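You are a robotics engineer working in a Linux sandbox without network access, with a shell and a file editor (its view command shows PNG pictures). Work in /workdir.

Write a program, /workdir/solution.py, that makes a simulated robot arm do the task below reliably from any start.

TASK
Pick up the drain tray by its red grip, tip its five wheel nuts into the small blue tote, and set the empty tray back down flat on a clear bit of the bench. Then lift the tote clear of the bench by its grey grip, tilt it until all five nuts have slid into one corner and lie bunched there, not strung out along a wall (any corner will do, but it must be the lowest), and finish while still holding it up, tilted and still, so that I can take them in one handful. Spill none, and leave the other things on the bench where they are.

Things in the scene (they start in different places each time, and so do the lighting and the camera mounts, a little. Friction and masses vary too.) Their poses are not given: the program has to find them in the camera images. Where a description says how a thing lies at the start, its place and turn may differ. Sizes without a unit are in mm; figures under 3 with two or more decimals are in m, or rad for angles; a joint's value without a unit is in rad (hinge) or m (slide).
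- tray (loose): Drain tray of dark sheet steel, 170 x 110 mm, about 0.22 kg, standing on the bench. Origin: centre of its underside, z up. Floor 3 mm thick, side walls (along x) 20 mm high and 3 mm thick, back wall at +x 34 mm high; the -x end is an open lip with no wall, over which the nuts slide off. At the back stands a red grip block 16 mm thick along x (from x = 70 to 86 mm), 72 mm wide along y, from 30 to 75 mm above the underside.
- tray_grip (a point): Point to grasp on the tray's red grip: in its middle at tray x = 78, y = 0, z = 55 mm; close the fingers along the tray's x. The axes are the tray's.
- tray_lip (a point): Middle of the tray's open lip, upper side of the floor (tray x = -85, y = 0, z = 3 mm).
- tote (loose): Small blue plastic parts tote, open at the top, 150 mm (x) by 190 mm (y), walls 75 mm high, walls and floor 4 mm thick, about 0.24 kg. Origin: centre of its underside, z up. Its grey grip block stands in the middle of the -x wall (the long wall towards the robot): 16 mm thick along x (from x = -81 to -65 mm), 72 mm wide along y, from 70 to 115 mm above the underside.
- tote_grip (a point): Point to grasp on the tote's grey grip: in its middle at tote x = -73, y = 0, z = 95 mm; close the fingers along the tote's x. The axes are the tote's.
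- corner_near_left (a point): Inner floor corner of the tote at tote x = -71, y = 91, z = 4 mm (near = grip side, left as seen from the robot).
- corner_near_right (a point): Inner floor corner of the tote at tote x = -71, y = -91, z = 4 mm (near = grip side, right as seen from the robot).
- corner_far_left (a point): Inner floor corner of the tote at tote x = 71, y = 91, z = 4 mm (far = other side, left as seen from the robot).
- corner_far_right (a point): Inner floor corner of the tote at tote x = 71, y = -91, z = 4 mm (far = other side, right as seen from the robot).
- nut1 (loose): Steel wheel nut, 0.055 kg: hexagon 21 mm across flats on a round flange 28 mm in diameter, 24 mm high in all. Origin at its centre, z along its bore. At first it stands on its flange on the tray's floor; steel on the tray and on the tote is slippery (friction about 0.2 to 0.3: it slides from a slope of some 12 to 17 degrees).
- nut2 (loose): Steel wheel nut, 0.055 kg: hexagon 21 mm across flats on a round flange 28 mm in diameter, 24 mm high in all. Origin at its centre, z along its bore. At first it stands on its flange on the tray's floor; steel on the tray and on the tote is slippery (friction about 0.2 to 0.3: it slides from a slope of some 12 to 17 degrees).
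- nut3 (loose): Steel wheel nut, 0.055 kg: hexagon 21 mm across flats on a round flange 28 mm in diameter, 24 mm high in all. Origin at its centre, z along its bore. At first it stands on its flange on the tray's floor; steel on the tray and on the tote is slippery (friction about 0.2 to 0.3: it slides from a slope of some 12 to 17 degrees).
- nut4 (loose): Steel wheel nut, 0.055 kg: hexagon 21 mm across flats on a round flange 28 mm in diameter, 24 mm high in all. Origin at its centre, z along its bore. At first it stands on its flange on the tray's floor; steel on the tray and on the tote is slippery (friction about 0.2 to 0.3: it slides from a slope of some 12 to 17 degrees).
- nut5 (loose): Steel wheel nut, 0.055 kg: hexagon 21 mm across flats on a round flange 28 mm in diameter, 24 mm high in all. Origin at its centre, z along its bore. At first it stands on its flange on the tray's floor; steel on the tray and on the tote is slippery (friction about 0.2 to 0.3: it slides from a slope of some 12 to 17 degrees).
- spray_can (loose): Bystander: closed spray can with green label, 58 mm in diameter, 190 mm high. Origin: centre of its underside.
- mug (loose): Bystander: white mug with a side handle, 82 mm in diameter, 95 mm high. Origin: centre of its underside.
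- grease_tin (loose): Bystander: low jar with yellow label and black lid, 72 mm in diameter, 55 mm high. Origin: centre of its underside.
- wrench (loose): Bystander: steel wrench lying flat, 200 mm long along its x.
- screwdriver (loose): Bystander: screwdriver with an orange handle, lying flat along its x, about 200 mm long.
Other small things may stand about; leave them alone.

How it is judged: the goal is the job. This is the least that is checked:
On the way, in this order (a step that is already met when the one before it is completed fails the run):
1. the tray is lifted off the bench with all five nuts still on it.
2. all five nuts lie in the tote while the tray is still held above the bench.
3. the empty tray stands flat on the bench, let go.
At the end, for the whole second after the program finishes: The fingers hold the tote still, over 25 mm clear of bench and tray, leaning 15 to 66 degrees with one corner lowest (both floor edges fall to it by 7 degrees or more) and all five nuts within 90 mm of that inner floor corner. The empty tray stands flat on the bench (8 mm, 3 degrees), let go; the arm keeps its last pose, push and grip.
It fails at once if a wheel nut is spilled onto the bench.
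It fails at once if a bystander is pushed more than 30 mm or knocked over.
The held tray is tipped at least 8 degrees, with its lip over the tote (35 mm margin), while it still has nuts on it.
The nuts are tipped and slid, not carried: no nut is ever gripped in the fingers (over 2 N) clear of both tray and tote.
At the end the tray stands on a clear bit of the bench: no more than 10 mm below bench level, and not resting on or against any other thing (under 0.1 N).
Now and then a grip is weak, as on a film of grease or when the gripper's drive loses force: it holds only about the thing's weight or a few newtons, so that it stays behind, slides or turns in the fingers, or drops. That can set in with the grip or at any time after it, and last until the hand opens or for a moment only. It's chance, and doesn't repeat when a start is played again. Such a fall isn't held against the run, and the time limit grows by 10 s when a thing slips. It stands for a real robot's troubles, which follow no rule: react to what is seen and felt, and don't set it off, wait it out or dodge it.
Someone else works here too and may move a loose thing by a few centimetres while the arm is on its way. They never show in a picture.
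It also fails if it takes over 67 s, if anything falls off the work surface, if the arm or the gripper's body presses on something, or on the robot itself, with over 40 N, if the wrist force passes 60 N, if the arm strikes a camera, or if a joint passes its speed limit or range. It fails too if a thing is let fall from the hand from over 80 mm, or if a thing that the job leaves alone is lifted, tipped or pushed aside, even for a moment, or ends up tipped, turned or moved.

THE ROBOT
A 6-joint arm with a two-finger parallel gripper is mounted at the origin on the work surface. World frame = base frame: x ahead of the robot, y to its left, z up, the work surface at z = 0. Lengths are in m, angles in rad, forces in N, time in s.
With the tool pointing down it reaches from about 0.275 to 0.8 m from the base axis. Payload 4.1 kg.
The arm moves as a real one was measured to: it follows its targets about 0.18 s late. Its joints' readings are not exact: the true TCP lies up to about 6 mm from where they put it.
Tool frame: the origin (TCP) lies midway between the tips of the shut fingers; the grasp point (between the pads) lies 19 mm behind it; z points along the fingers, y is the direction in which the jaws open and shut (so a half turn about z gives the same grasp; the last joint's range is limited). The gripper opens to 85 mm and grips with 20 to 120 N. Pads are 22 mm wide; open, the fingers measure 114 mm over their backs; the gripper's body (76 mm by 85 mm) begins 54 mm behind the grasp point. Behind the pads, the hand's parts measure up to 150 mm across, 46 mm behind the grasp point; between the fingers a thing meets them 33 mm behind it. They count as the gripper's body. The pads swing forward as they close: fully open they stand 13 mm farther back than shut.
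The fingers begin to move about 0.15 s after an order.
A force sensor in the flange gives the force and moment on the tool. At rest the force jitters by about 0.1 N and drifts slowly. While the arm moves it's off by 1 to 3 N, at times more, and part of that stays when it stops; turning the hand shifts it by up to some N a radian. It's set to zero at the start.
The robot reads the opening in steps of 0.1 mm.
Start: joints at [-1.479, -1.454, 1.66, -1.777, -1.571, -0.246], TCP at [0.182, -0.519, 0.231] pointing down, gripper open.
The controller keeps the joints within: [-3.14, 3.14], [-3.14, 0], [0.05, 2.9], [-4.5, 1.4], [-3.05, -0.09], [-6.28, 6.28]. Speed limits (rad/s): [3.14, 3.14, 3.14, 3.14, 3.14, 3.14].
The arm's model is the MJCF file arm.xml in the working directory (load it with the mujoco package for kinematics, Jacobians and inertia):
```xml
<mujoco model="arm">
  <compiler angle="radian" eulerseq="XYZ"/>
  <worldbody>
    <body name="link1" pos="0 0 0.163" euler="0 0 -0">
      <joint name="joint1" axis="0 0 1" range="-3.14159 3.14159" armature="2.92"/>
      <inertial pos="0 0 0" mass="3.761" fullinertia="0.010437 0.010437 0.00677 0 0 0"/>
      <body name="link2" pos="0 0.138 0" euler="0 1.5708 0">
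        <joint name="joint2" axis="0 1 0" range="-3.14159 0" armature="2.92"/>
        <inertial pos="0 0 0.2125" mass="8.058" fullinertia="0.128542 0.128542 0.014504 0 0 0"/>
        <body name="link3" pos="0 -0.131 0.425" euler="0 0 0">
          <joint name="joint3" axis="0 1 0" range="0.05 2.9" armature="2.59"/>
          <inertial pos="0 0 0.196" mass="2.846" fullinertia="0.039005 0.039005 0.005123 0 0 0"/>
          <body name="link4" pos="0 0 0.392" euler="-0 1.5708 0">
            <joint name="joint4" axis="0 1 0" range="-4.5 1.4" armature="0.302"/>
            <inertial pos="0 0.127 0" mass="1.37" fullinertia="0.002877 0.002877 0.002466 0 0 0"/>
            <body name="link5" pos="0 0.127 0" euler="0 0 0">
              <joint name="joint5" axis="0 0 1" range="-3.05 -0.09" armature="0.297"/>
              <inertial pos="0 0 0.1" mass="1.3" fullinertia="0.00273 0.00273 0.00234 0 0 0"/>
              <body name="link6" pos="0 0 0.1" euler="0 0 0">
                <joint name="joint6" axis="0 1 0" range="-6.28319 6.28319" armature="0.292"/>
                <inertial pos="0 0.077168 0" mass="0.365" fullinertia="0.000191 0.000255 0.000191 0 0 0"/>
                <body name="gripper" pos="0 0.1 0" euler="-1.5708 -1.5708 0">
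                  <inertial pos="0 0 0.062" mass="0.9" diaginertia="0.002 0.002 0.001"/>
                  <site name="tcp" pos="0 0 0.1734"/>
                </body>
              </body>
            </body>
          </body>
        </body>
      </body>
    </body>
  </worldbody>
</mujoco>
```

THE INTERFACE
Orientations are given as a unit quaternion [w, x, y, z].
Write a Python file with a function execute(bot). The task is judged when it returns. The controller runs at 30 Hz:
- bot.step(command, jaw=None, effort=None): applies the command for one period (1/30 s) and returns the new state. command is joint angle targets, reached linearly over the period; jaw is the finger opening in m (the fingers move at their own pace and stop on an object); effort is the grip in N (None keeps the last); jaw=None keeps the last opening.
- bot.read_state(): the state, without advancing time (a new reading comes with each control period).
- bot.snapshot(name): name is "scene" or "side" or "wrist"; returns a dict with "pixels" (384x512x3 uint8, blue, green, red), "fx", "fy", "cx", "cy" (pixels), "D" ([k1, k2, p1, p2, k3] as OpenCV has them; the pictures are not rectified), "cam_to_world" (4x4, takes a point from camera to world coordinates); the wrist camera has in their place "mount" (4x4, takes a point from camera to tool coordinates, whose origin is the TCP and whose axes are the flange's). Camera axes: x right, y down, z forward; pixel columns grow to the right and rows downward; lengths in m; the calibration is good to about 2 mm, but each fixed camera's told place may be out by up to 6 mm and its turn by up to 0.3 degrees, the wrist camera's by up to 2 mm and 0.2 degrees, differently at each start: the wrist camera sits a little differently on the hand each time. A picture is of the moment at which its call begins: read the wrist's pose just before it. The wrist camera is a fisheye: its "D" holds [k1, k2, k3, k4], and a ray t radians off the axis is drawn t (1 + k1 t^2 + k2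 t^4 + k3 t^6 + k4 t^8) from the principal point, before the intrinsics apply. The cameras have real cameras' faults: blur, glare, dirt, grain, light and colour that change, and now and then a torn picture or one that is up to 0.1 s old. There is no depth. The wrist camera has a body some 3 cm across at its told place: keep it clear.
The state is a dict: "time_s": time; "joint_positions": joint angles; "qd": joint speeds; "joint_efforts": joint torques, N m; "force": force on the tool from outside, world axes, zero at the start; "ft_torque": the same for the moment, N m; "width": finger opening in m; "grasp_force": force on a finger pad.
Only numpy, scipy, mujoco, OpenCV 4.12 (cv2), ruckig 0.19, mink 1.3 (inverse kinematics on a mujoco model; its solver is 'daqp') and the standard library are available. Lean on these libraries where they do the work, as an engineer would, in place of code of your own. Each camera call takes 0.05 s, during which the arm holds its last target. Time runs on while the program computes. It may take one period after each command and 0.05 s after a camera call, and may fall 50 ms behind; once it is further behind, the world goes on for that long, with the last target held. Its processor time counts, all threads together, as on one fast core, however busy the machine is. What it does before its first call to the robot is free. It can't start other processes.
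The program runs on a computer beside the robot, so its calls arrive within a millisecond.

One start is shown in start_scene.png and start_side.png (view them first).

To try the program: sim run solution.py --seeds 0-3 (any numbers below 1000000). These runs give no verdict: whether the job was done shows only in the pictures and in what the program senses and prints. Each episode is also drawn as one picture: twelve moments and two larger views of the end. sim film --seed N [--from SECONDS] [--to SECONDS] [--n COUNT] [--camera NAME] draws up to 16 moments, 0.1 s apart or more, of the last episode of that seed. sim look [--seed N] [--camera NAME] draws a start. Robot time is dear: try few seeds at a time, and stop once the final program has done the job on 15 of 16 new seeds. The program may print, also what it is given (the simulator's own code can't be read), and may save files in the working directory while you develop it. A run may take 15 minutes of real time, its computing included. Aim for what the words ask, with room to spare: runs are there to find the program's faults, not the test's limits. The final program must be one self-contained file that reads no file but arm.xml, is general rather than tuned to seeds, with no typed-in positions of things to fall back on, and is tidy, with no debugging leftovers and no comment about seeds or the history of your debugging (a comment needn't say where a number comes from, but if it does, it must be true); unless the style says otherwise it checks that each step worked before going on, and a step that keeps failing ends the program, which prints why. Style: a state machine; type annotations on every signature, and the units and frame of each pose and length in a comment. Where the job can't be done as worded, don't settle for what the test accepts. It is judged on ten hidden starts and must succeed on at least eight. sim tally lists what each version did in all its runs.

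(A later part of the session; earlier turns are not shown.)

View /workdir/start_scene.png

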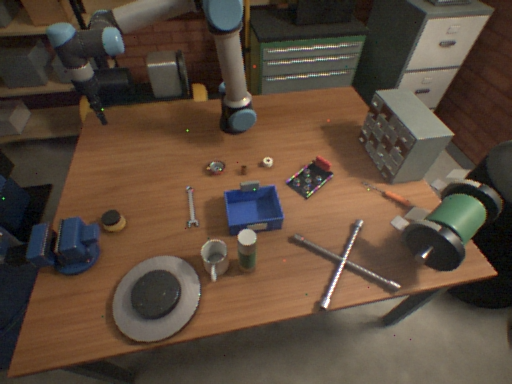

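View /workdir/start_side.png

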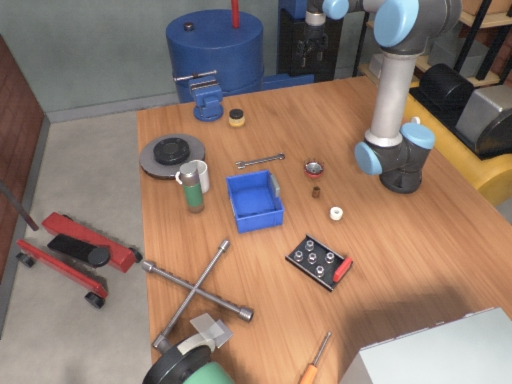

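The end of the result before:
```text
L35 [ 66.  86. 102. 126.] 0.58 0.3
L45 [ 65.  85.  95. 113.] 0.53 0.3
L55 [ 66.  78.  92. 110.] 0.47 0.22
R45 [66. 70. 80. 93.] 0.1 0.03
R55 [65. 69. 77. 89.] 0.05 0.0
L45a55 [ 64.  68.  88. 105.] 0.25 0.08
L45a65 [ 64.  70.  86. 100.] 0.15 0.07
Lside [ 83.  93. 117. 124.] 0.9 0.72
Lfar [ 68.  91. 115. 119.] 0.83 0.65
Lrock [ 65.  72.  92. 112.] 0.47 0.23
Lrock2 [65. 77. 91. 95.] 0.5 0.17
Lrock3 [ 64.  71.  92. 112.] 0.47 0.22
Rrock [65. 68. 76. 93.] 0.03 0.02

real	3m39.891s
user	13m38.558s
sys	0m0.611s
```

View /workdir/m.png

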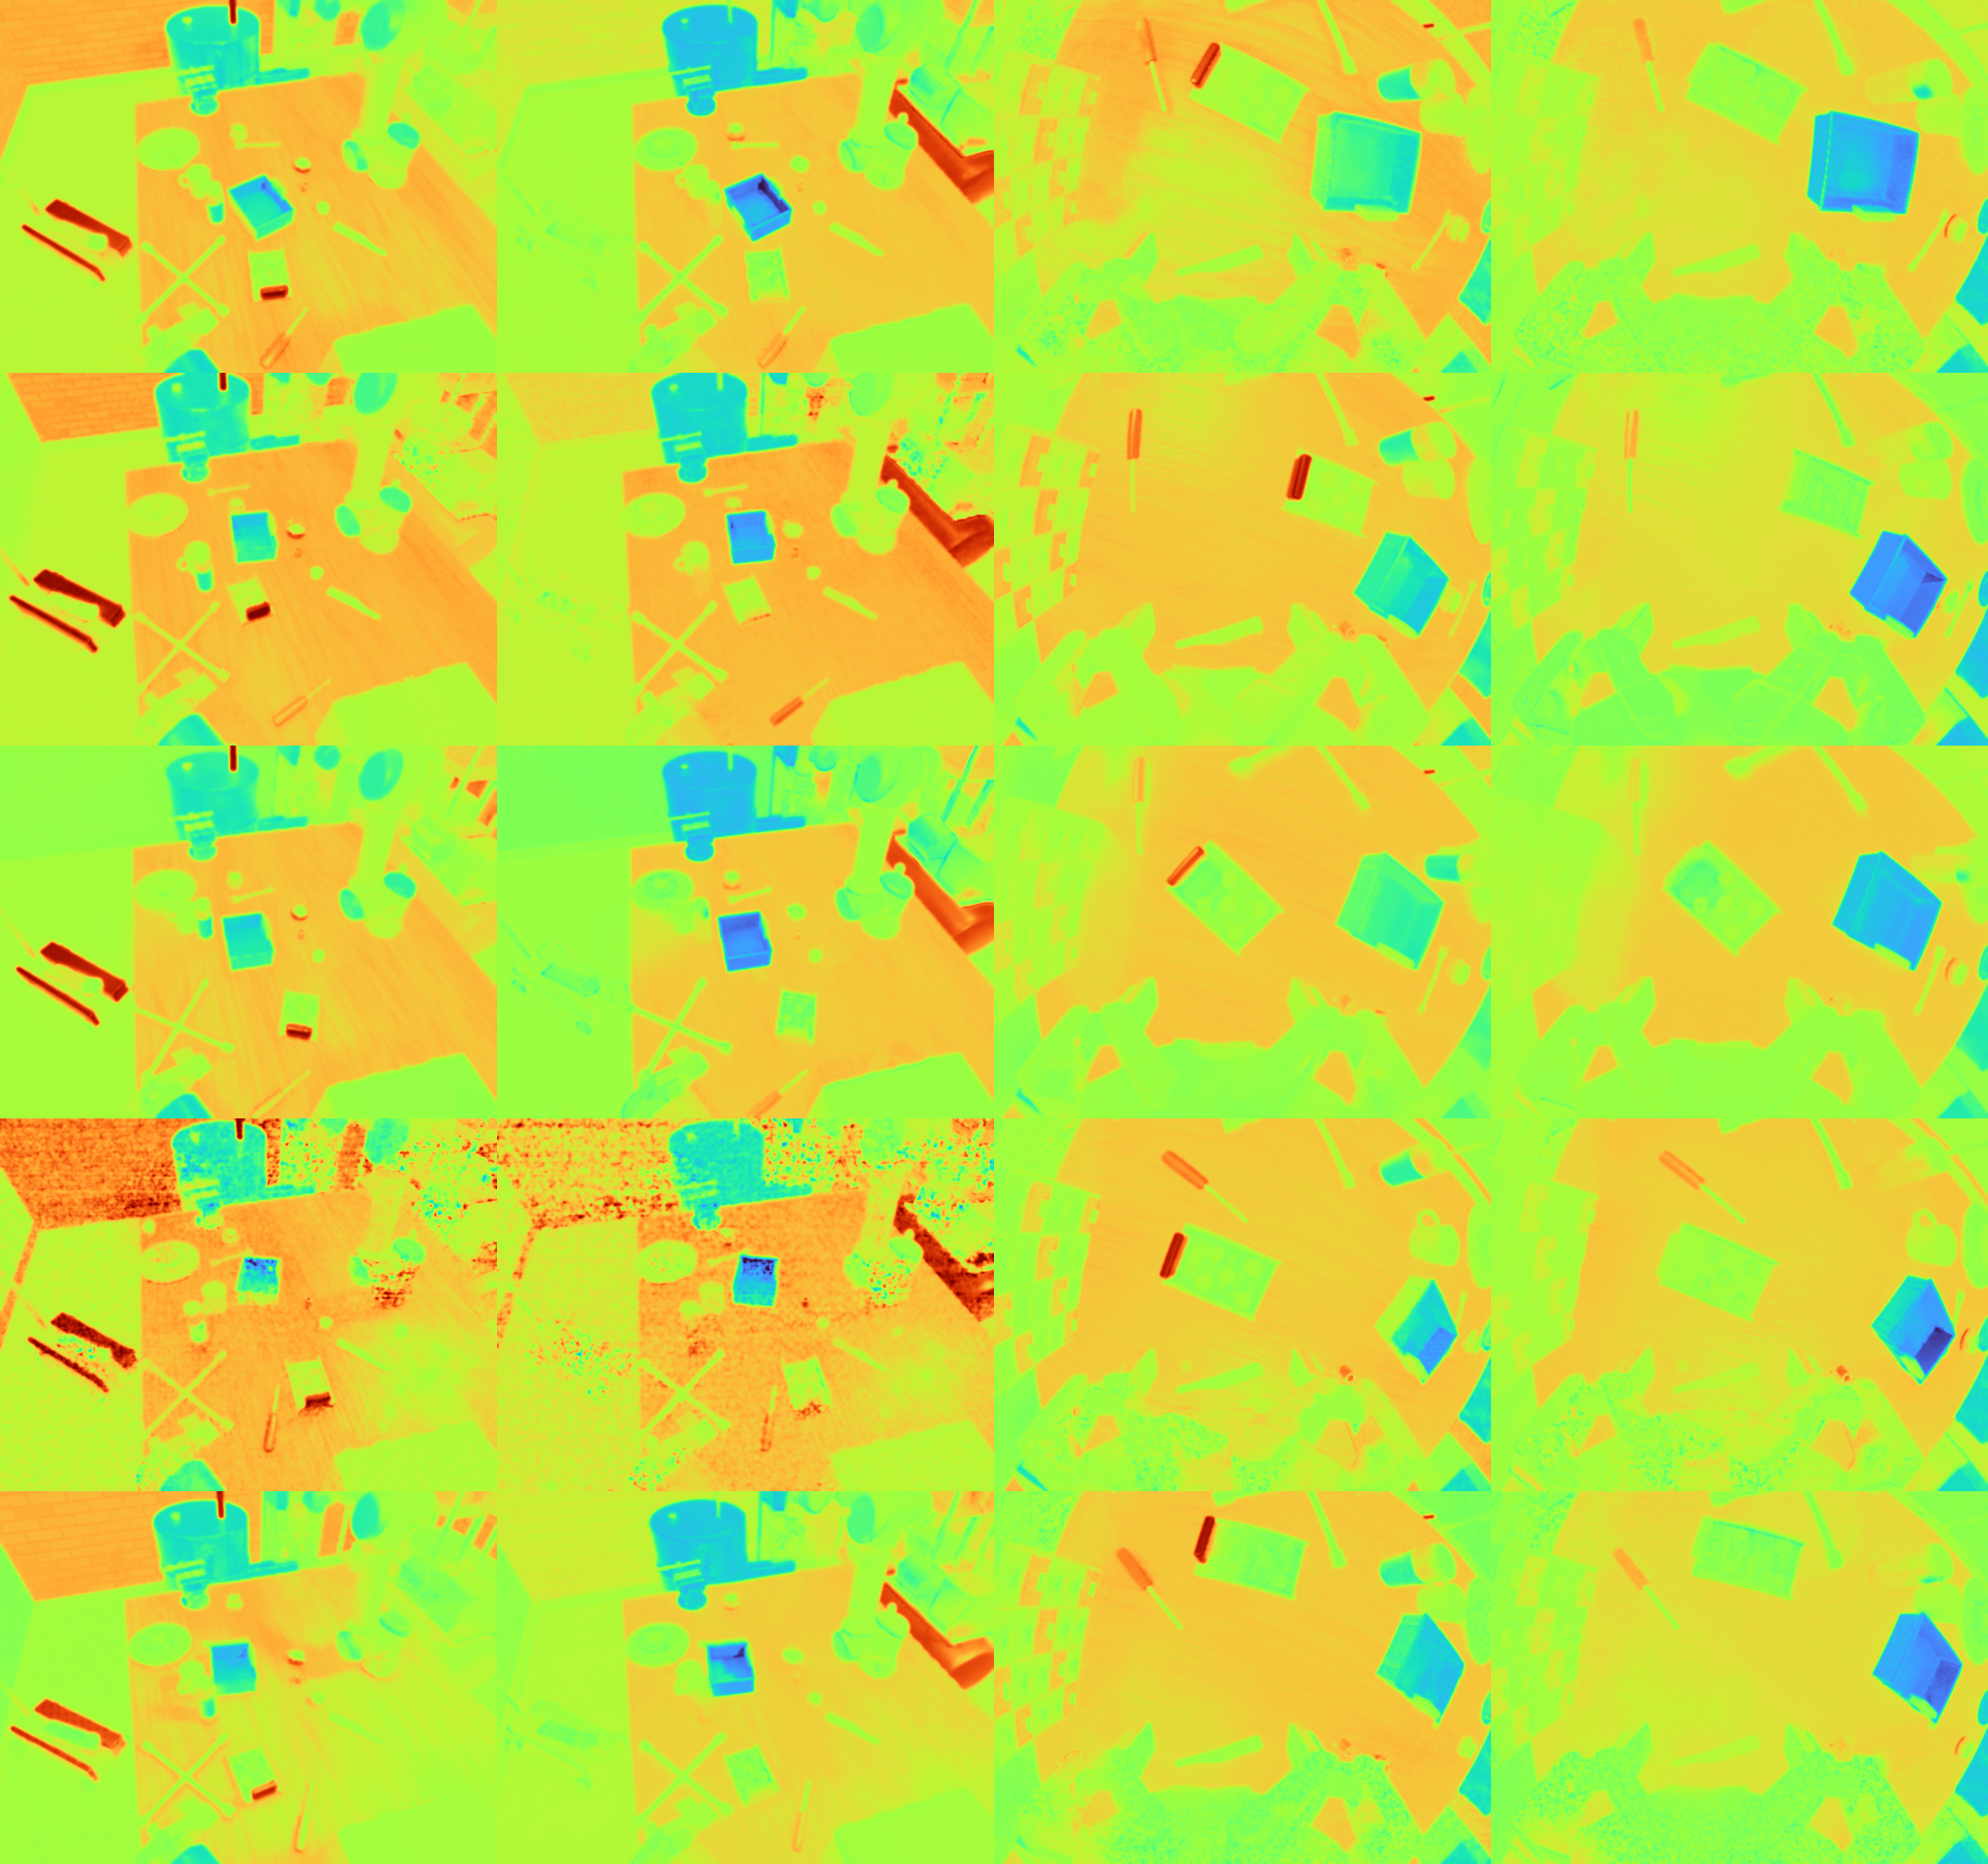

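```bash
cd /workdir; cat > dev/p1.py <<'E'
"""Tip five wheel nuts from a drain tray into a tote, then present them bunched in one corner of it.

Units are m, rad, N and s. A pose is a 4x4 matrix; `a_in_b` takes points from frame a to frame b, and a
pose named without a frame is in the world (robot base) frame.
"""
from __future__ import annotations

import itertools
from collections import Counter
from dataclasses import dataclass
from enum import Enum, auto
from typing import Any, Callable, Sequence

import cv2
import mink
import mujoco
import numpy as np
import ruckig
from scipy.spatial.transform import Rotation

cv2.setNumThreads(1)

Array = np.ndarray
Path = Callable[[float], Array]  # progress 0..1 -> pose (m, world)


# ------------------------------------------------------------------------------------------ geometry

def pose(xyz: Sequence[float] = (0, 0, 0), rotvec: Sequence[float] = (0, 0, 0)) -> Array:
    """Pose from a position (m) and a rotation vector (rad), both in the parent frame."""
    out = np.eye(4)
    out[:3, :3] = cv2.Rodrigues(np.array(rotvec, float))[0]
    out[:3, 3] = xyz
    return out


def flat(x: float, y: float, yaw: float, z: float = 0.0) -> Array:
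    """Level pose at x, y, z (m), turned by yaw (rad), in the parent frame."""
    return pose((x, y, z), (0, 0, yaw))


def raised(frame: Array, dz: float) -> Array:
    """The pose moved by dz (m) along world z."""
    return pose((0, 0, dz)) @ frame


def apply(frame: Array, points: Array) -> Array:
    """Points (m) taken from the pose's own frame to its parent frame."""
    return points @ frame[:3, :3].T + frame[:3, 3]


def inverse(frame: Array) -> Array:
    return np.linalg.inv(frame)


def yaw_of(frame: Array) -> float:
    """Heading (rad) of the pose's x axis in the parent frame."""
    return float(np.arctan2(frame[1, 0], frame[0, 0]))


def lean_of(frame: Array) -> float:
    """Angle (rad) between the pose's z axis and the parent's."""
    return float(np.arccos(np.clip(frame[2, 2], -1, 1)))


def wrap(angle: float) -> float:
    return (angle + np.pi) % (2 * np.pi) - np.pi


def gap(a: Array, b: Array) -> tuple[float, float]:
    """Distance (m) and angle (rad) between two poses in one frame."""
    turn = np.arccos(np.clip((np.trace(a[:3, :3].T @ b[:3, :3]) - 1) / 2, -1, 1))
    return float(np.linalg.norm(a[:3, 3] - b[:3, 3])), float(turn)


def grid(*axes: Sequence[float]) -> Array:
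    """All combinations of the given coordinates, one per row."""
    return np.stack(np.meshgrid(*axes, indexing="ij"), -1).reshape(-1, len(axes))


def boxes_mm(*rows: Sequence[float]) -> Array:
    """Boxes given as (x0, x1, y0, y1, z0, z1) in mm -> array [box, axis, low/high] in m."""
    return np.array(rows, float).reshape(-1, 3, 2) / 1000


def ray_hits(eye: Array, rays: Array, boxes: Array) -> Array:
    """Where each ray enters each box, in ray lengths (inf if it misses); all in the boxes' frame (m)."""
    rays = np.where(np.abs(rays) < 1e-9, 1e-9, rays)[:, None, :]
    low, high = (boxes[:, :, 0] - eye) / rays, (boxes[:, :, 1] - eye) / rays
    enter, leave = np.minimum(low, high).max(-1), np.maximum(low, high).min(-1)
    return np.where((enter < leave) & (leave > 0), enter, np.inf)


# -------------------------------------------------------------------------------------------- things

@dataclass(frozen=True, eq=False)
class Thing:
    """A thing to be handled, as coloured boxes; all lengths in m in its own frame."""
    name: str
    boxes: Array
    colours: tuple[str, ...]  # one per box
    grip: Array  # the point to grasp
    slices: tuple[tuple[str, int, float], ...]  # (colour, box, height in m) of the sections to search for

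    def edge_samples(self) -> tuple[Array, Array]:
        """Points (m, own frame) along the edges of all boxes, and the edges' directions."""
        points, along = [], []
        for box, axis in itertools.product(self.boxes, range(3)):
            length = box[axis, 1] - box[axis, 0]
            if length > 0.012:
                axes = list(box)
                axes[axis] = np.linspace(box[axis, 0] + 0.005, box[axis, 1] - 0.005, int(length / 0.008) + 1)
                points.append(grid(*axes))
                along.append(np.tile(np.eye(3)[axis], (len(points[-1]), 1)))
        return np.vstack(points), np.vstack(along)


TRAY = Thing("tray",
             boxes_mm((-85, 85, -55, 55, 0, 3), (70, 86, -36, 36, 30, 75), (-85, 85, 52, 55, 0, 20),
                      (-85, 85, -55, -52, 0, 20), (82, 85, -55, 55, 0, 34)),
             ("steel", "red", "steel", "steel", "steel"), np.array([0.078, 0, 0.055]),
             (("steel", 0, 0.010), ("red", 1, 0.062)))
TOTE = Thing("tote", boxes_mm((-75, 75, -95, 95, 0, 75), (-81, -65, -36, 36, 70, 115)),
             ("blue", "grey"), np.array([-0.073, 0, 0.095]), (("blue", 0, 0.070), ("blue", 0, 0.035)))
GRIP_THICKNESS = 0.016  # m, of both grips
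CAN_RADIUS, CAN_HEIGHT = 0.029, 0.190  # m
REACH = (0.275, 0.8)  # m from the base axis, tool pointing down


# -------------------------------------------------------------------------------------------- vision

class View:
    """One picture with its camera model, colour measures and whatever is known to block it."""

    def __init__(self, shot: dict[str, Any], tool: Array, width: float) -> None:
        """tool: the TCP's pose (m, world) and width: the finger opening (m) when the picture was taken."""
        self.fisheye = "mount" in shot
        self.camera = tool @ shot["mount"] if self.fisheye else np.array(shot["cam_to_world"])  # m, world
        self.world_in_camera = inverse(self.camera)
        self.focal = np.array([shot["fx"], shot["fy"]])
        self.centre = np.array([shot["cx"], shot["cy"]])
        self.distortion = np.array(shot["D"])
        self.pixels = shot["pixels"]
        half = width * 500  # mm, half the opening
        hand = boxes_mm((-13, 13, half, half + 16, -55, 1), (-13, 13, -half - 16, -half, -55, 1),
                        (-20, 20, half - 8, half + 35, -100, -42), (-20, 20, -half - 35, 8 - half, -100, -42),
                        (-38, 38, -45, 45, -173, -100), (-20, 20, -75, 75, -120, -70))
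        if not self.fisheye:
            hand = np.vstack([hand, boxes_mm((-50, 85, -50, 50, -330, -100))])
        self.blockers = [(inverse(tool), hand)]  # (world in the blocker's frame, its boxes)
        smooth = cv2.GaussianBlur(self.pixels.astype(np.float32), (0, 0), 0.8)
        blue, green, red = cv2.split(np.log(smooth + 12))
        self.redder, self.yellower, self.light = red - green, green - blue, (red + green + blue) / 3
        # The bench fills most of the arm's reach, so the median there is the wood's colour.
        spots = grid(np.linspace(0.25, 0.75, 21), np.linspace(-0.4, 0.5, 37), [0.0])
        spots = self.project(spots[self.sees(spots)])
        self.wood = [float(np.median(sample(plane, spots))) if len(spots) else 0.0
                     for plane in (self.redder, self.yellower, self.light)]
        self.colour = {
            "blue": np.clip(-self.yellower - 0.3 * self.redder, -0.2, 0.5) / 0.5,
            "red": np.clip(self.redder - 1.5 * np.maximum(self.yellower, 0) - 0.1, 0, 0.7) / 0.6,
            "green": np.clip(-self.redder + 1.5 * np.minimum(self.yellower + 0.05, 0) + 0.05, 0, 0.3) / 0.3,
            "steel": np.clip(1.5 * (self.wood[1] - self.yellower) + np.maximum(self.wood[0] - self.redder, 0)
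                             + 0.25 * np.clip(self.wood[2] - self.light, -1, 1), 0, 1),
        }
        self.colour["steel"] *= 1 - np.clip(2 * self.colour["blue"] - 0.8, 0, 1)

    def project(self, points: Array) -> Array:
        """Pixel columns and rows of points (m, world); far outside the picture if out of the field of view."""
        p = apply(self.world_in_camera, points)
        radial = np.hypot(p[:, 0], p[:, 1]) + 1e-12
        angle = np.arctan2(radial, p[:, 2])
        k = self.distortion
        if self.fisheye:
            t2 = angle * angle
            xy = p[:, :2] * (angle * (1 + t2 * (k[0] + t2 * (k[1] + t2 * (k[2] + t2 * k[3])))) / radial)[:, None]
        else:
            x, y = (p[:, :2] / np.maximum(p[:, 2:], 1e-3)).T
            r2 = x * x + y * y
            scale = 1 + r2 * (k[0] + r2 * (k[1] + r2 * k[4]))
            xy = np.stack([x * scale + 2 * k[2] * x * y + k[3] * (r2 + 2 * x * x),
                           y * scale + 2 * k[3] * x * y + k[2] * (r2 + 2 * y * y)], 1)
        return np.where(angle[:, None] < (1.4 if self.fisheye else 0.9), xy * self.focal + self.centre, -1e3)

    def sees(self, points: Array) -> Array:
        """Which points (m, world) are in the picture and not behind a known blocker."""
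        pixel = self.project(points)
        seen = ((pixel > 2) & (pixel < np.array(self.pixels.shape[1::-1]) - 3)).all(1)
        for frame, boxes in self.blockers:
            eye = apply(frame, self.camera[:3, 3])
            rays = apply(frame, points) - eye
            bounds = np.stack([boxes[:, :, 0].min(0), boxes[:, :, 1].max(0)], 1)[None]
            near = np.flatnonzero(seen & (ray_hits(eye, rays, bounds)[:, 0] < 1))
            seen[near] = ray_hits(eye, rays[near], boxes).min(1) >= 1
        return seen

    def block(self, thing: Thing, where: Array) -> None:
        """Note that a thing at this pose (m, world) hides what is behind it."""
        self.blockers.append((inverse(where), thing.boxes + np.array([-0.002, 0.002])))


def sample(plane: Array, pixel: Array) -> Array:
    """The image plane's values at sub-pixel positions [..., (column, row)]."""
    spots = pixel.reshape(-1, 2).astype(np.float32)
    spots = np.pad(spots, ((0, 256 - len(spots) % 256), (0, 0))).reshape(-1, 256, 2)
    values = cv2.remap(plane, spots, None, cv2.INTER_LINEAR, borderMode=cv2.BORDER_REPLICATE)
    return values.ravel()[:pixel.size // 2].reshape(pixel.shape[:-1])


@dataclass
class Patch:
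    """A square of the bench, cut into cells; maps over it are indexed [x, y]."""
    centre: Array  # x, y (m, world)
    half: float  # m
    cell: float  # m

    @property
    def offsets(self) -> Array:
        """The cells' distances (m) from the centre along either world axis."""
        count = int(round(self.half / self.cell))
        return np.arange(-count, count + 1) * self.cell

    def points(self, z: float) -> Array:
        """The cells' centres (m, world) at height z (m)."""
        return grid(self.centre[0] + self.offsets, self.centre[1] + self.offsets, [z])

    def section(self, views: Sequence[View], colour: str, z: float) -> Array:
        """How much of a colour the views see, on average, in each cell at height z (m, world)."""
        points = self.points(z)
        total, count = np.zeros(len(points)), np.zeros(len(points))
        for view in views:
            seen = view.sees(points)
            total += seen * np.maximum(sample(view.colour[colour], view.project(points)), 0)
            count += seen
        return (total / np.maximum(count, 1)).reshape(len(self.offsets), -1).astype(np.float32)

    def outside(self, box: Array, yaw: float) -> Array:
        """Kernel of the distances (m) outside a box's plan (m, own frame) that is turned by yaw (rad)."""
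        count = int((np.linalg.norm(np.abs(box[:2]).max(1)) + 0.03) / self.cell)
        span = np.arange(-count, count + 1) * self.cell
        local = grid(span, span) @ flat(0, 0, yaw)[:2, :2]
        return np.maximum(box[:2, 0] - local, local - box[:2, 1]).max(1).reshape(len(span), -1)


def correlate(plane: Array, kernel: Array) -> Array:
    return cv2.filter2D(plane, -1, kernel.astype(np.float32), borderType=cv2.BORDER_CONSTANT)


def contrast_kernel(distance: Array) -> Array:
    """Kernel giving the mean inside a shape less the mean around it, from distances (m) outside the shape."""
    inside, around = distance <= 0, (distance > 0.004) & (distance < 0.025)
    return inside / inside.sum() - around / around.sum()


def within_reach(patch: Patch) -> Array:
    radius = np.linalg.norm(patch.points(0), axis=1).reshape(len(patch.offsets), -1)
    return (radius > REACH[0] - 0.05) & (radius < REACH[1])


def search(views: Sequence[View], thing: Thing, patch: Patch, yaws: Array) -> Array:
    """Rough pose (m, world) of a thing standing on the patch at one of the yaws (rad), by template matching."""
    sections = [patch.section(views, colour, z) for colour, _, z in thing.slices]
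    points, allowed = patch.points(0), within_reach(patch)
    best, found = -np.inf, np.eye(4)
    for yaw in yaws:
        score = allowed * sum(correlate(section, contrast_kernel(patch.outside(thing.boxes[box], yaw)))
                              for section, (_, box, _) in zip(sections, thing.slices))
        if score.max() > best:
            best, found = score.max(), flat(*points[score.argmax(), :2], yaw)
    return found


def find_can(views: Sequence[View], patch: Patch) -> Array | None:
    """The spray can's x, y (m, world), found by its green label; None if it does not show on the patch."""
    section = np.mean([patch.section(views, "green", z) for z in (0.045, 0.075, 0.105)], axis=0)
    span = np.arange(-10, 11) * patch.cell
    kernel = contrast_kernel(np.hypot(span[:, None], span) - CAN_RADIUS)
    score = correlate(section, kernel)
    return patch.points(0)[score.argmax(), :2] if score.max() > 0.15 else None


def outline(view: View, thing: Thing, where: Array) -> list[tuple[str, Array, Array]]:
    """The colour edges that a thing at this pose (m, world) shows in the view.

    For each colour: points on its edge (m, thing's frame) and the outward unit normals in the picture.
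    """
    points, along = thing.edge_samples()
    eye = apply(inverse(where), view.camera[:3, 3])
    rays = points - eye
    across = np.cross(rays, along)
    across *= 0.002 / (np.linalg.norm(across, axis=1, keepdims=True) + 1e-12)
    sides = []
    for sign in (1, -1):
        hits = ray_hits(eye, rays + sign * across, thing.boxes)
        sides.append(np.where(np.isfinite(hits.min(1)), np.array(thing.colours)[hits.argmin(1)], "bench"))
    visible = (ray_hits(eye, rays, thing.boxes).min(1) > 0.995) & view.sees(apply(where, points))
    edges = []
    for colour in sorted(set(thing.colours) & set(view.colour)):
        beside = ["bench", "steel"] if colour == "red" else ["bench"]
        outward = (((sides[1] == colour) & np.isin(sides[0], beside)).astype(float)
                   - ((sides[0] == colour) & np.isin(sides[1], beside)))
        keep = visible & (outward != 0)
        if keep.any():
            here = view.project(apply(where, points[keep]))
            tangent = view.project(apply(where, points[keep] + 0.001 * along[keep])) - here
            out = view.project(apply(where, points[keep] + outward[keep, None] * across[keep] / 2)) - here
            normal = tangent[:, ::-1] * (1, -1)
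            normal *= (np.sign((normal * out).sum(1)) / (np.linalg.norm(normal, axis=1) + 1e-9))[:, None]
            edges.append((colour, points[keep], normal))
    return edges


def fit(views: Sequence[View], thing: Thing, guess: Array, free: bool = False,
        spans: Sequence[float] = (0.018, 0.012, 0.008, 0.005)) -> tuple[Array, float]:
    """Fit a thing's outline to the colour edges in the views, starting from a guess (m, world).

    It stays flat on the bench unless `free`, when it may turn and shift any way about its grip. Each round
    looks for edges within one of the spans (m). Returns the pose (m, world) and the share of the outline
    that was matched.
    """
    where, matched = guess, 0.0
    pivot = pose(thing.grip)
    axes = np.eye(6) if free else np.eye(6)[[0, 1, 5]]

    def moved(step: Array) -> Array:
        """The pose after a step (m and rad, thing's frame) about the grip."""
        return where @ pivot @ pose(step[:3], step[3:]) @ inverse(pivot)

    for span in spans:
        rows, errors, strengths, tolerances = [], [], [], []
        nudged = [moved(axis * 1e-4) for axis in axes]
        for view in views:
            scale = view.focal[0] / np.linalg.norm(where[:3, 3] - view.camera[:3, 3])  # pixels per m
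            reach = max(3.0, span * scale)
            offsets = np.arange(-reach - 1.5, reach + 1.6, 0.5)
            for colour, points, normal in outline(view, thing, where):
                pixel = view.project(apply(where, points))
                profile = sample(view.colour[colour], pixel[:, None] + offsets[:, None] * normal[:, None])
                fall = profile[:, :-6] - profile[:, 6:]
                peak = (fall * (1 - 0.4 * (offsets[3:-3] / reach) ** 2)).argmax(1)
                weight = np.maximum(fall, 1e-6) ** 2 * (np.abs(np.arange(fall.shape[1]) - peak[:, None]) <= 3)
                errors.append(weight @ offsets[3:-3] / weight.sum(1))
                strengths.append(np.clip((fall[np.arange(len(peak)), peak] - 0.08) / 0.2, 0, 1))
                tolerances.append(np.full(len(peak), 2.5))
                rows.append(np.stack([((view.project(apply(frame, points)) - pixel) * normal).sum(1) / 1e-4
                                      for frame in nudged], 1))
        if not rows:
            return where, 0.0
        jacobian, error, strength, tolerance = map(np.concatenate, (rows, errors, strengths, tolerances))
        damping = np.diag(axes @ np.array([1e4, 1e4, 1e4, 50, 50, 50]))
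        step, weight = np.zeros(len(axes)), strength
        for softness in (4.0, 2.0, 1.5, 1.0, 1.0, 1.0):
            step = np.linalg.solve(jacobian.T * weight @ jacobian + damping, jacobian.T @ (weight * error))
            left = error - jacobian @ step
            weight = strength / (1 + (left / softness) ** 2)
        where = moved(step @ axes)
        matched = float(np.mean((strength > 0.3) & (np.abs(left) < tolerance)))
    return where, matched
E
cat > dev/t1.py <<'E'
import sys,glob,pickle,time; sys.path.insert(0,'dev')
from p1 import *
def draw(v,items,k=2):
    im=cv2.resize(v.pixels,None,fx=k,fy=k,interpolation=cv2.INTER_CUBIC)
    for th,T in items:
        for c,p,n in outline(v,th,T):
            for u in v.project(apply(T,p)): cv2.circle(im,tuple(((u+.5)*k-.5).round().astype(int)),1,(0,255,0) if c!='red' else (255,255,0),-1)
    return im
def s(T): return f'({T[0,3]*1e3:.1f},{T[1,3]*1e3:.1f},{T[2,3]*1e3:.1f}|{np.degrees(yaw_of(T)):.1f},{np.degrees(lean_of(T)):.1f})'
if __name__=='__main__':
  rows=[]
  for f in sorted(glob.glob('data/s*')):
    o=pickle.load(open(f,'rb')); t=time.time(); V=[View(x,x['T'],x['st']['width']) for x in o]; print('view',(time.time()-t)/len(o))
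    P=Patch(np.array([.4,0]),.7,.008); it=[]
    for th,y in((TRAY,np.radians(np.arange(0,360,10))),(TOTE,np.radians(np.arange(-90,90,10)))):
        t=time.time(); g=search(V[:2],th,P,y); t1=time.time(); T,m=fit(V[:2],th,g); print(th.name,s(g),s(T),round(m,2),round(t1-t,2),round(time.time()-t1,3))
        for i in (0,1,7,11):
            A,m=fit([V[i]],th,T); B,m2=fit([V[i]],th,T,True); print('    ',i,s(A),round(m,2),s(B),round(m2,2))
        it.append((th,A))
    print('can',find_can(V[:2],P),find_can([V[7],V[11]],Patch(np.array([.6,0]),.3,.004)))
    rows.append(draw(V[11],it)[:500])
  rows.append(rows[0]*0)
  cv2.imwrite('m.png',np.vstack([np.hstack(rows[i:i+2]) for i in (0,2,4)]))
E
OMP_NUM_THREADS=1 python dev/t1.py
```

View /workdir/m.png

```text
view 0.022038078308105467
tray (560.0,296.0,0.0|80.0,0.0) (560.7,296.2,0.0|82.2,0.0) 0.99 0.23 0.054
     0 (555.4,297.6,0.0|80.9,0.0) 0.94 (551.4,303.0,-6.9|78.3,6.6) 0.95
     1 (561.1,296.3,0.0|82.4,0.0) 0.99 (562.0,297.9,3.0|82.3,1.8) 0.99
     7 (562.3,294.3,0.0|81.3,0.0) 0.99 (563.2,299.1,-5.9|81.2,3.0) 0.98
     11 (562.7,294.7,0.0|81.8,0.0) 0.99 (563.0,294.7,-1.7|81.7,0.4) 0.99
tote (520.0,24.0,0.0|-90.0,0.0) (514.2,35.5,0.0|-80.1,0.0) 0.61 0.15 0.031
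     0 (510.3,38.9,0.0|-81.1,0.0) 0.67 (533.5,40.8,2.3|-80.7,21.3) 0.83
     1 (511.0,29.4,0.0|-74.7,0.0) 0.54 (503.9,-17.8,-53.0|-80.9,10.3) 0.65
     7 (518.5,24.0,0.0|-73.9,0.0) 0.53 (524.7,26.3,-10.8|-73.2,4.6) 0.55
     11 (515.9,31.9,0.0|-74.9,0.0) 0.58 (527.7,28.2,-2.8|-75.0,11.2) 0.77
can [0.712 0.672] [0.68  0.064]
view 0.02731154759724935
tray (568.0,136.0,0.0|90.0,0.0) (568.5,140.3,0.0|94.6,0.0) 0.86 0.25 0.059
     0 (562.7,139.2,0.0|90.9,0.0) 0.87 (549.3,147.0,-23.6|89.7,8.0) 0.9
     1 (569.1,140.9,0.0|95.0,0.0) 0.88 (566.2,131.9,-13.5|95.5,2.8) 0.91
     7 (577.0,139.7,0.0|95.8,0.0) 0.98 (575.8,139.9,-2.8|95.8,1.9) 0.99
     11 (569.7,138.8,0.0|94.9,0.0) 0.92 (569.4,139.1,2.6|95.0,0.7) 0.91
tote (488.0,-120.0,0.0|-10.0,0.0) (484.7,-115.6,0.0|-7.1,0.0) 1.0 0.14 0.026
     0 (484.0,-114.3,0.0|-7.7,0.0) 1.0 (503.6,-115.8,22.0|-7.6,3.9) 1.0
     1 (484.9,-116.6,0.0|-7.1,0.0) 1.0 (486.9,-107.1,9.7|-7.4,0.9) 1.0
     7 (479.2,-93.0,0.0|-7.7,0.0) 0.74 (479.3,-91.3,16.2|-7.2,6.5) 0.96
     11 (476.7,-96.1,0.0|-5.6,0.0) 1.0 (475.0,-83.5,15.0|-7.1,1.1) 1.0
can [0.72  0.672] [0.704 0.064]
view 0.008666006724039714
tray (448.0,304.0,0.0|60.0,0.0) (449.7,305.2,0.0|62.9,0.0) 0.93 0.21 0.05
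     0 (436.9,308.6,0.0|63.5,0.0) 0.93 (437.8,310.3,0.1|61.8,5.2) 0.92
     1 (453.4,305.0,0.0|65.5,0.0) 1.0 (453.0,304.6,-1.3|65.5,1.0) 0.97
     7 (451.9,296.6,0.0|65.2,0.0) 0.88 (451.0,297.2,-1.6|65.6,2.7) 0.86
     11 (449.8,298.9,0.0|64.9,0.0) 0.98 (450.8,299.4,8.3|65.1,3.3) 0.93
tote (544.0,0.0,0.0|0.0,0.0) (549.0,-5.2,0.0|-1.3,0.0) 0.92 0.14 0.027
     0 (536.9,-6.0,0.0|-2.1,0.0) 0.92 (557.8,-6.8,23.8|-3.0,7.1) 0.9
     1 (550.3,-2.9,0.0|-1.6,0.0) 1.0 (552.6,9.5,15.8|-2.2,0.7) 1.0
     7 (551.7,-6.8,0.0|-2.2,0.0) 0.72 (546.3,-9.8,17.5|-2.4,0.9) 1.0
     11 (550.0,-13.0,0.0|0.1,0.0) 0.93 (547.2,-3.6,13.7|-1.5,2.7) 1.0
can [0.728 0.672] [ 0.684 -0.08 ]
view 0.009181658426920572
tray (432.0,304.0,0.0|80.0,0.0) (442.6,305.5,0.0|86.0,0.0) 0.9 0.27 0.066
     0 (431.3,309.6,0.0|85.0,0.0) 0.93 (409.5,324.8,-26.6|82.8,3.5) 0.94
     1 (443.4,304.9,0.0|86.3,0.0) 0.88 (441.9,302.1,-5.6|86.2,1.1) 0.9
     7 (447.8,304.0,0.0|86.3,0.0) 1.0 (447.6,302.6,0.3|86.5,1.9) 1.0
     11 (445.0,305.7,0.0|85.4,0.0) 0.99 (448.2,305.7,10.4|85.8,5.1) 0.92
tote (488.0,-152.0,0.0|-20.0,0.0) (486.9,-145.2,0.0|-21.2,0.0) 0.96 0.16 0.036
     0 (477.6,-143.1,0.0|-20.2,0.0) 0.93 (475.6,-142.5,-1.7|-20.7,1.4) 0.93
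     1 (489.3,-144.5,0.0|-20.1,0.0) 1.0 (493.7,-136.7,7.5|-19.6,3.0) 1.0
     7 (492.7,-152.2,0.0|-19.2,0.0) 0.84 (486.9,-143.6,15.6|-17.9,8.7) 0.91
     11 (491.8,-146.3,0.0|-21.1,0.0) 1.0 (492.2,-137.3,9.8|-20.1,1.2) 1.0
can [0.712 0.672] [0.756 0.068]
view 0.007734362284342448
tray (608.0,304.0,0.0|90.0,0.0) (607.0,303.6,0.0|95.4,0.0) 0.96 0.22 0.052
     0 (614.0,302.8,0.0|95.2,0.0) 0.9 (601.7,316.9,-19.3|90.4,10.8) 0.9
     1 (605.1,303.2,0.0|95.2,0.0) 0.97 (601.6,291.4,-26.2|95.7,1.9) 0.97
     7 (611.5,305.7,0.0|95.1,0.0) 1.0 (612.6,311.3,-7.0|95.4,3.2) 1.0
     11 (611.0,305.6,0.0|95.3,0.0) 1.0 (610.6,305.4,0.9|95.3,1.2) 0.99
tote (560.0,-112.0,0.0|-10.0,0.0) (565.7,-109.8,0.0|-6.3,0.0) 0.97 0.14 0.026
     0 (566.4,-108.9,0.0|-7.2,0.0) 0.92 (573.2,-110.9,6.4|-6.2,4.8) 0.92
     1 (565.3,-112.3,0.0|-6.2,0.0) 1.0 (569.7,-88.1,25.7|-7.1,1.6) 1.0
     7 (565.8,-112.9,0.0|-3.3,0.0) 0.68 (565.6,-108.3,17.6|-7.7,3.9) 1.0
     11 (565.0,-112.4,0.0|-9.4,0.0) 1.0 (562.9,-99.9,15.9|-7.9,1.0) 1.0
can [0.72  0.672] [0.692 0.06 ]
```

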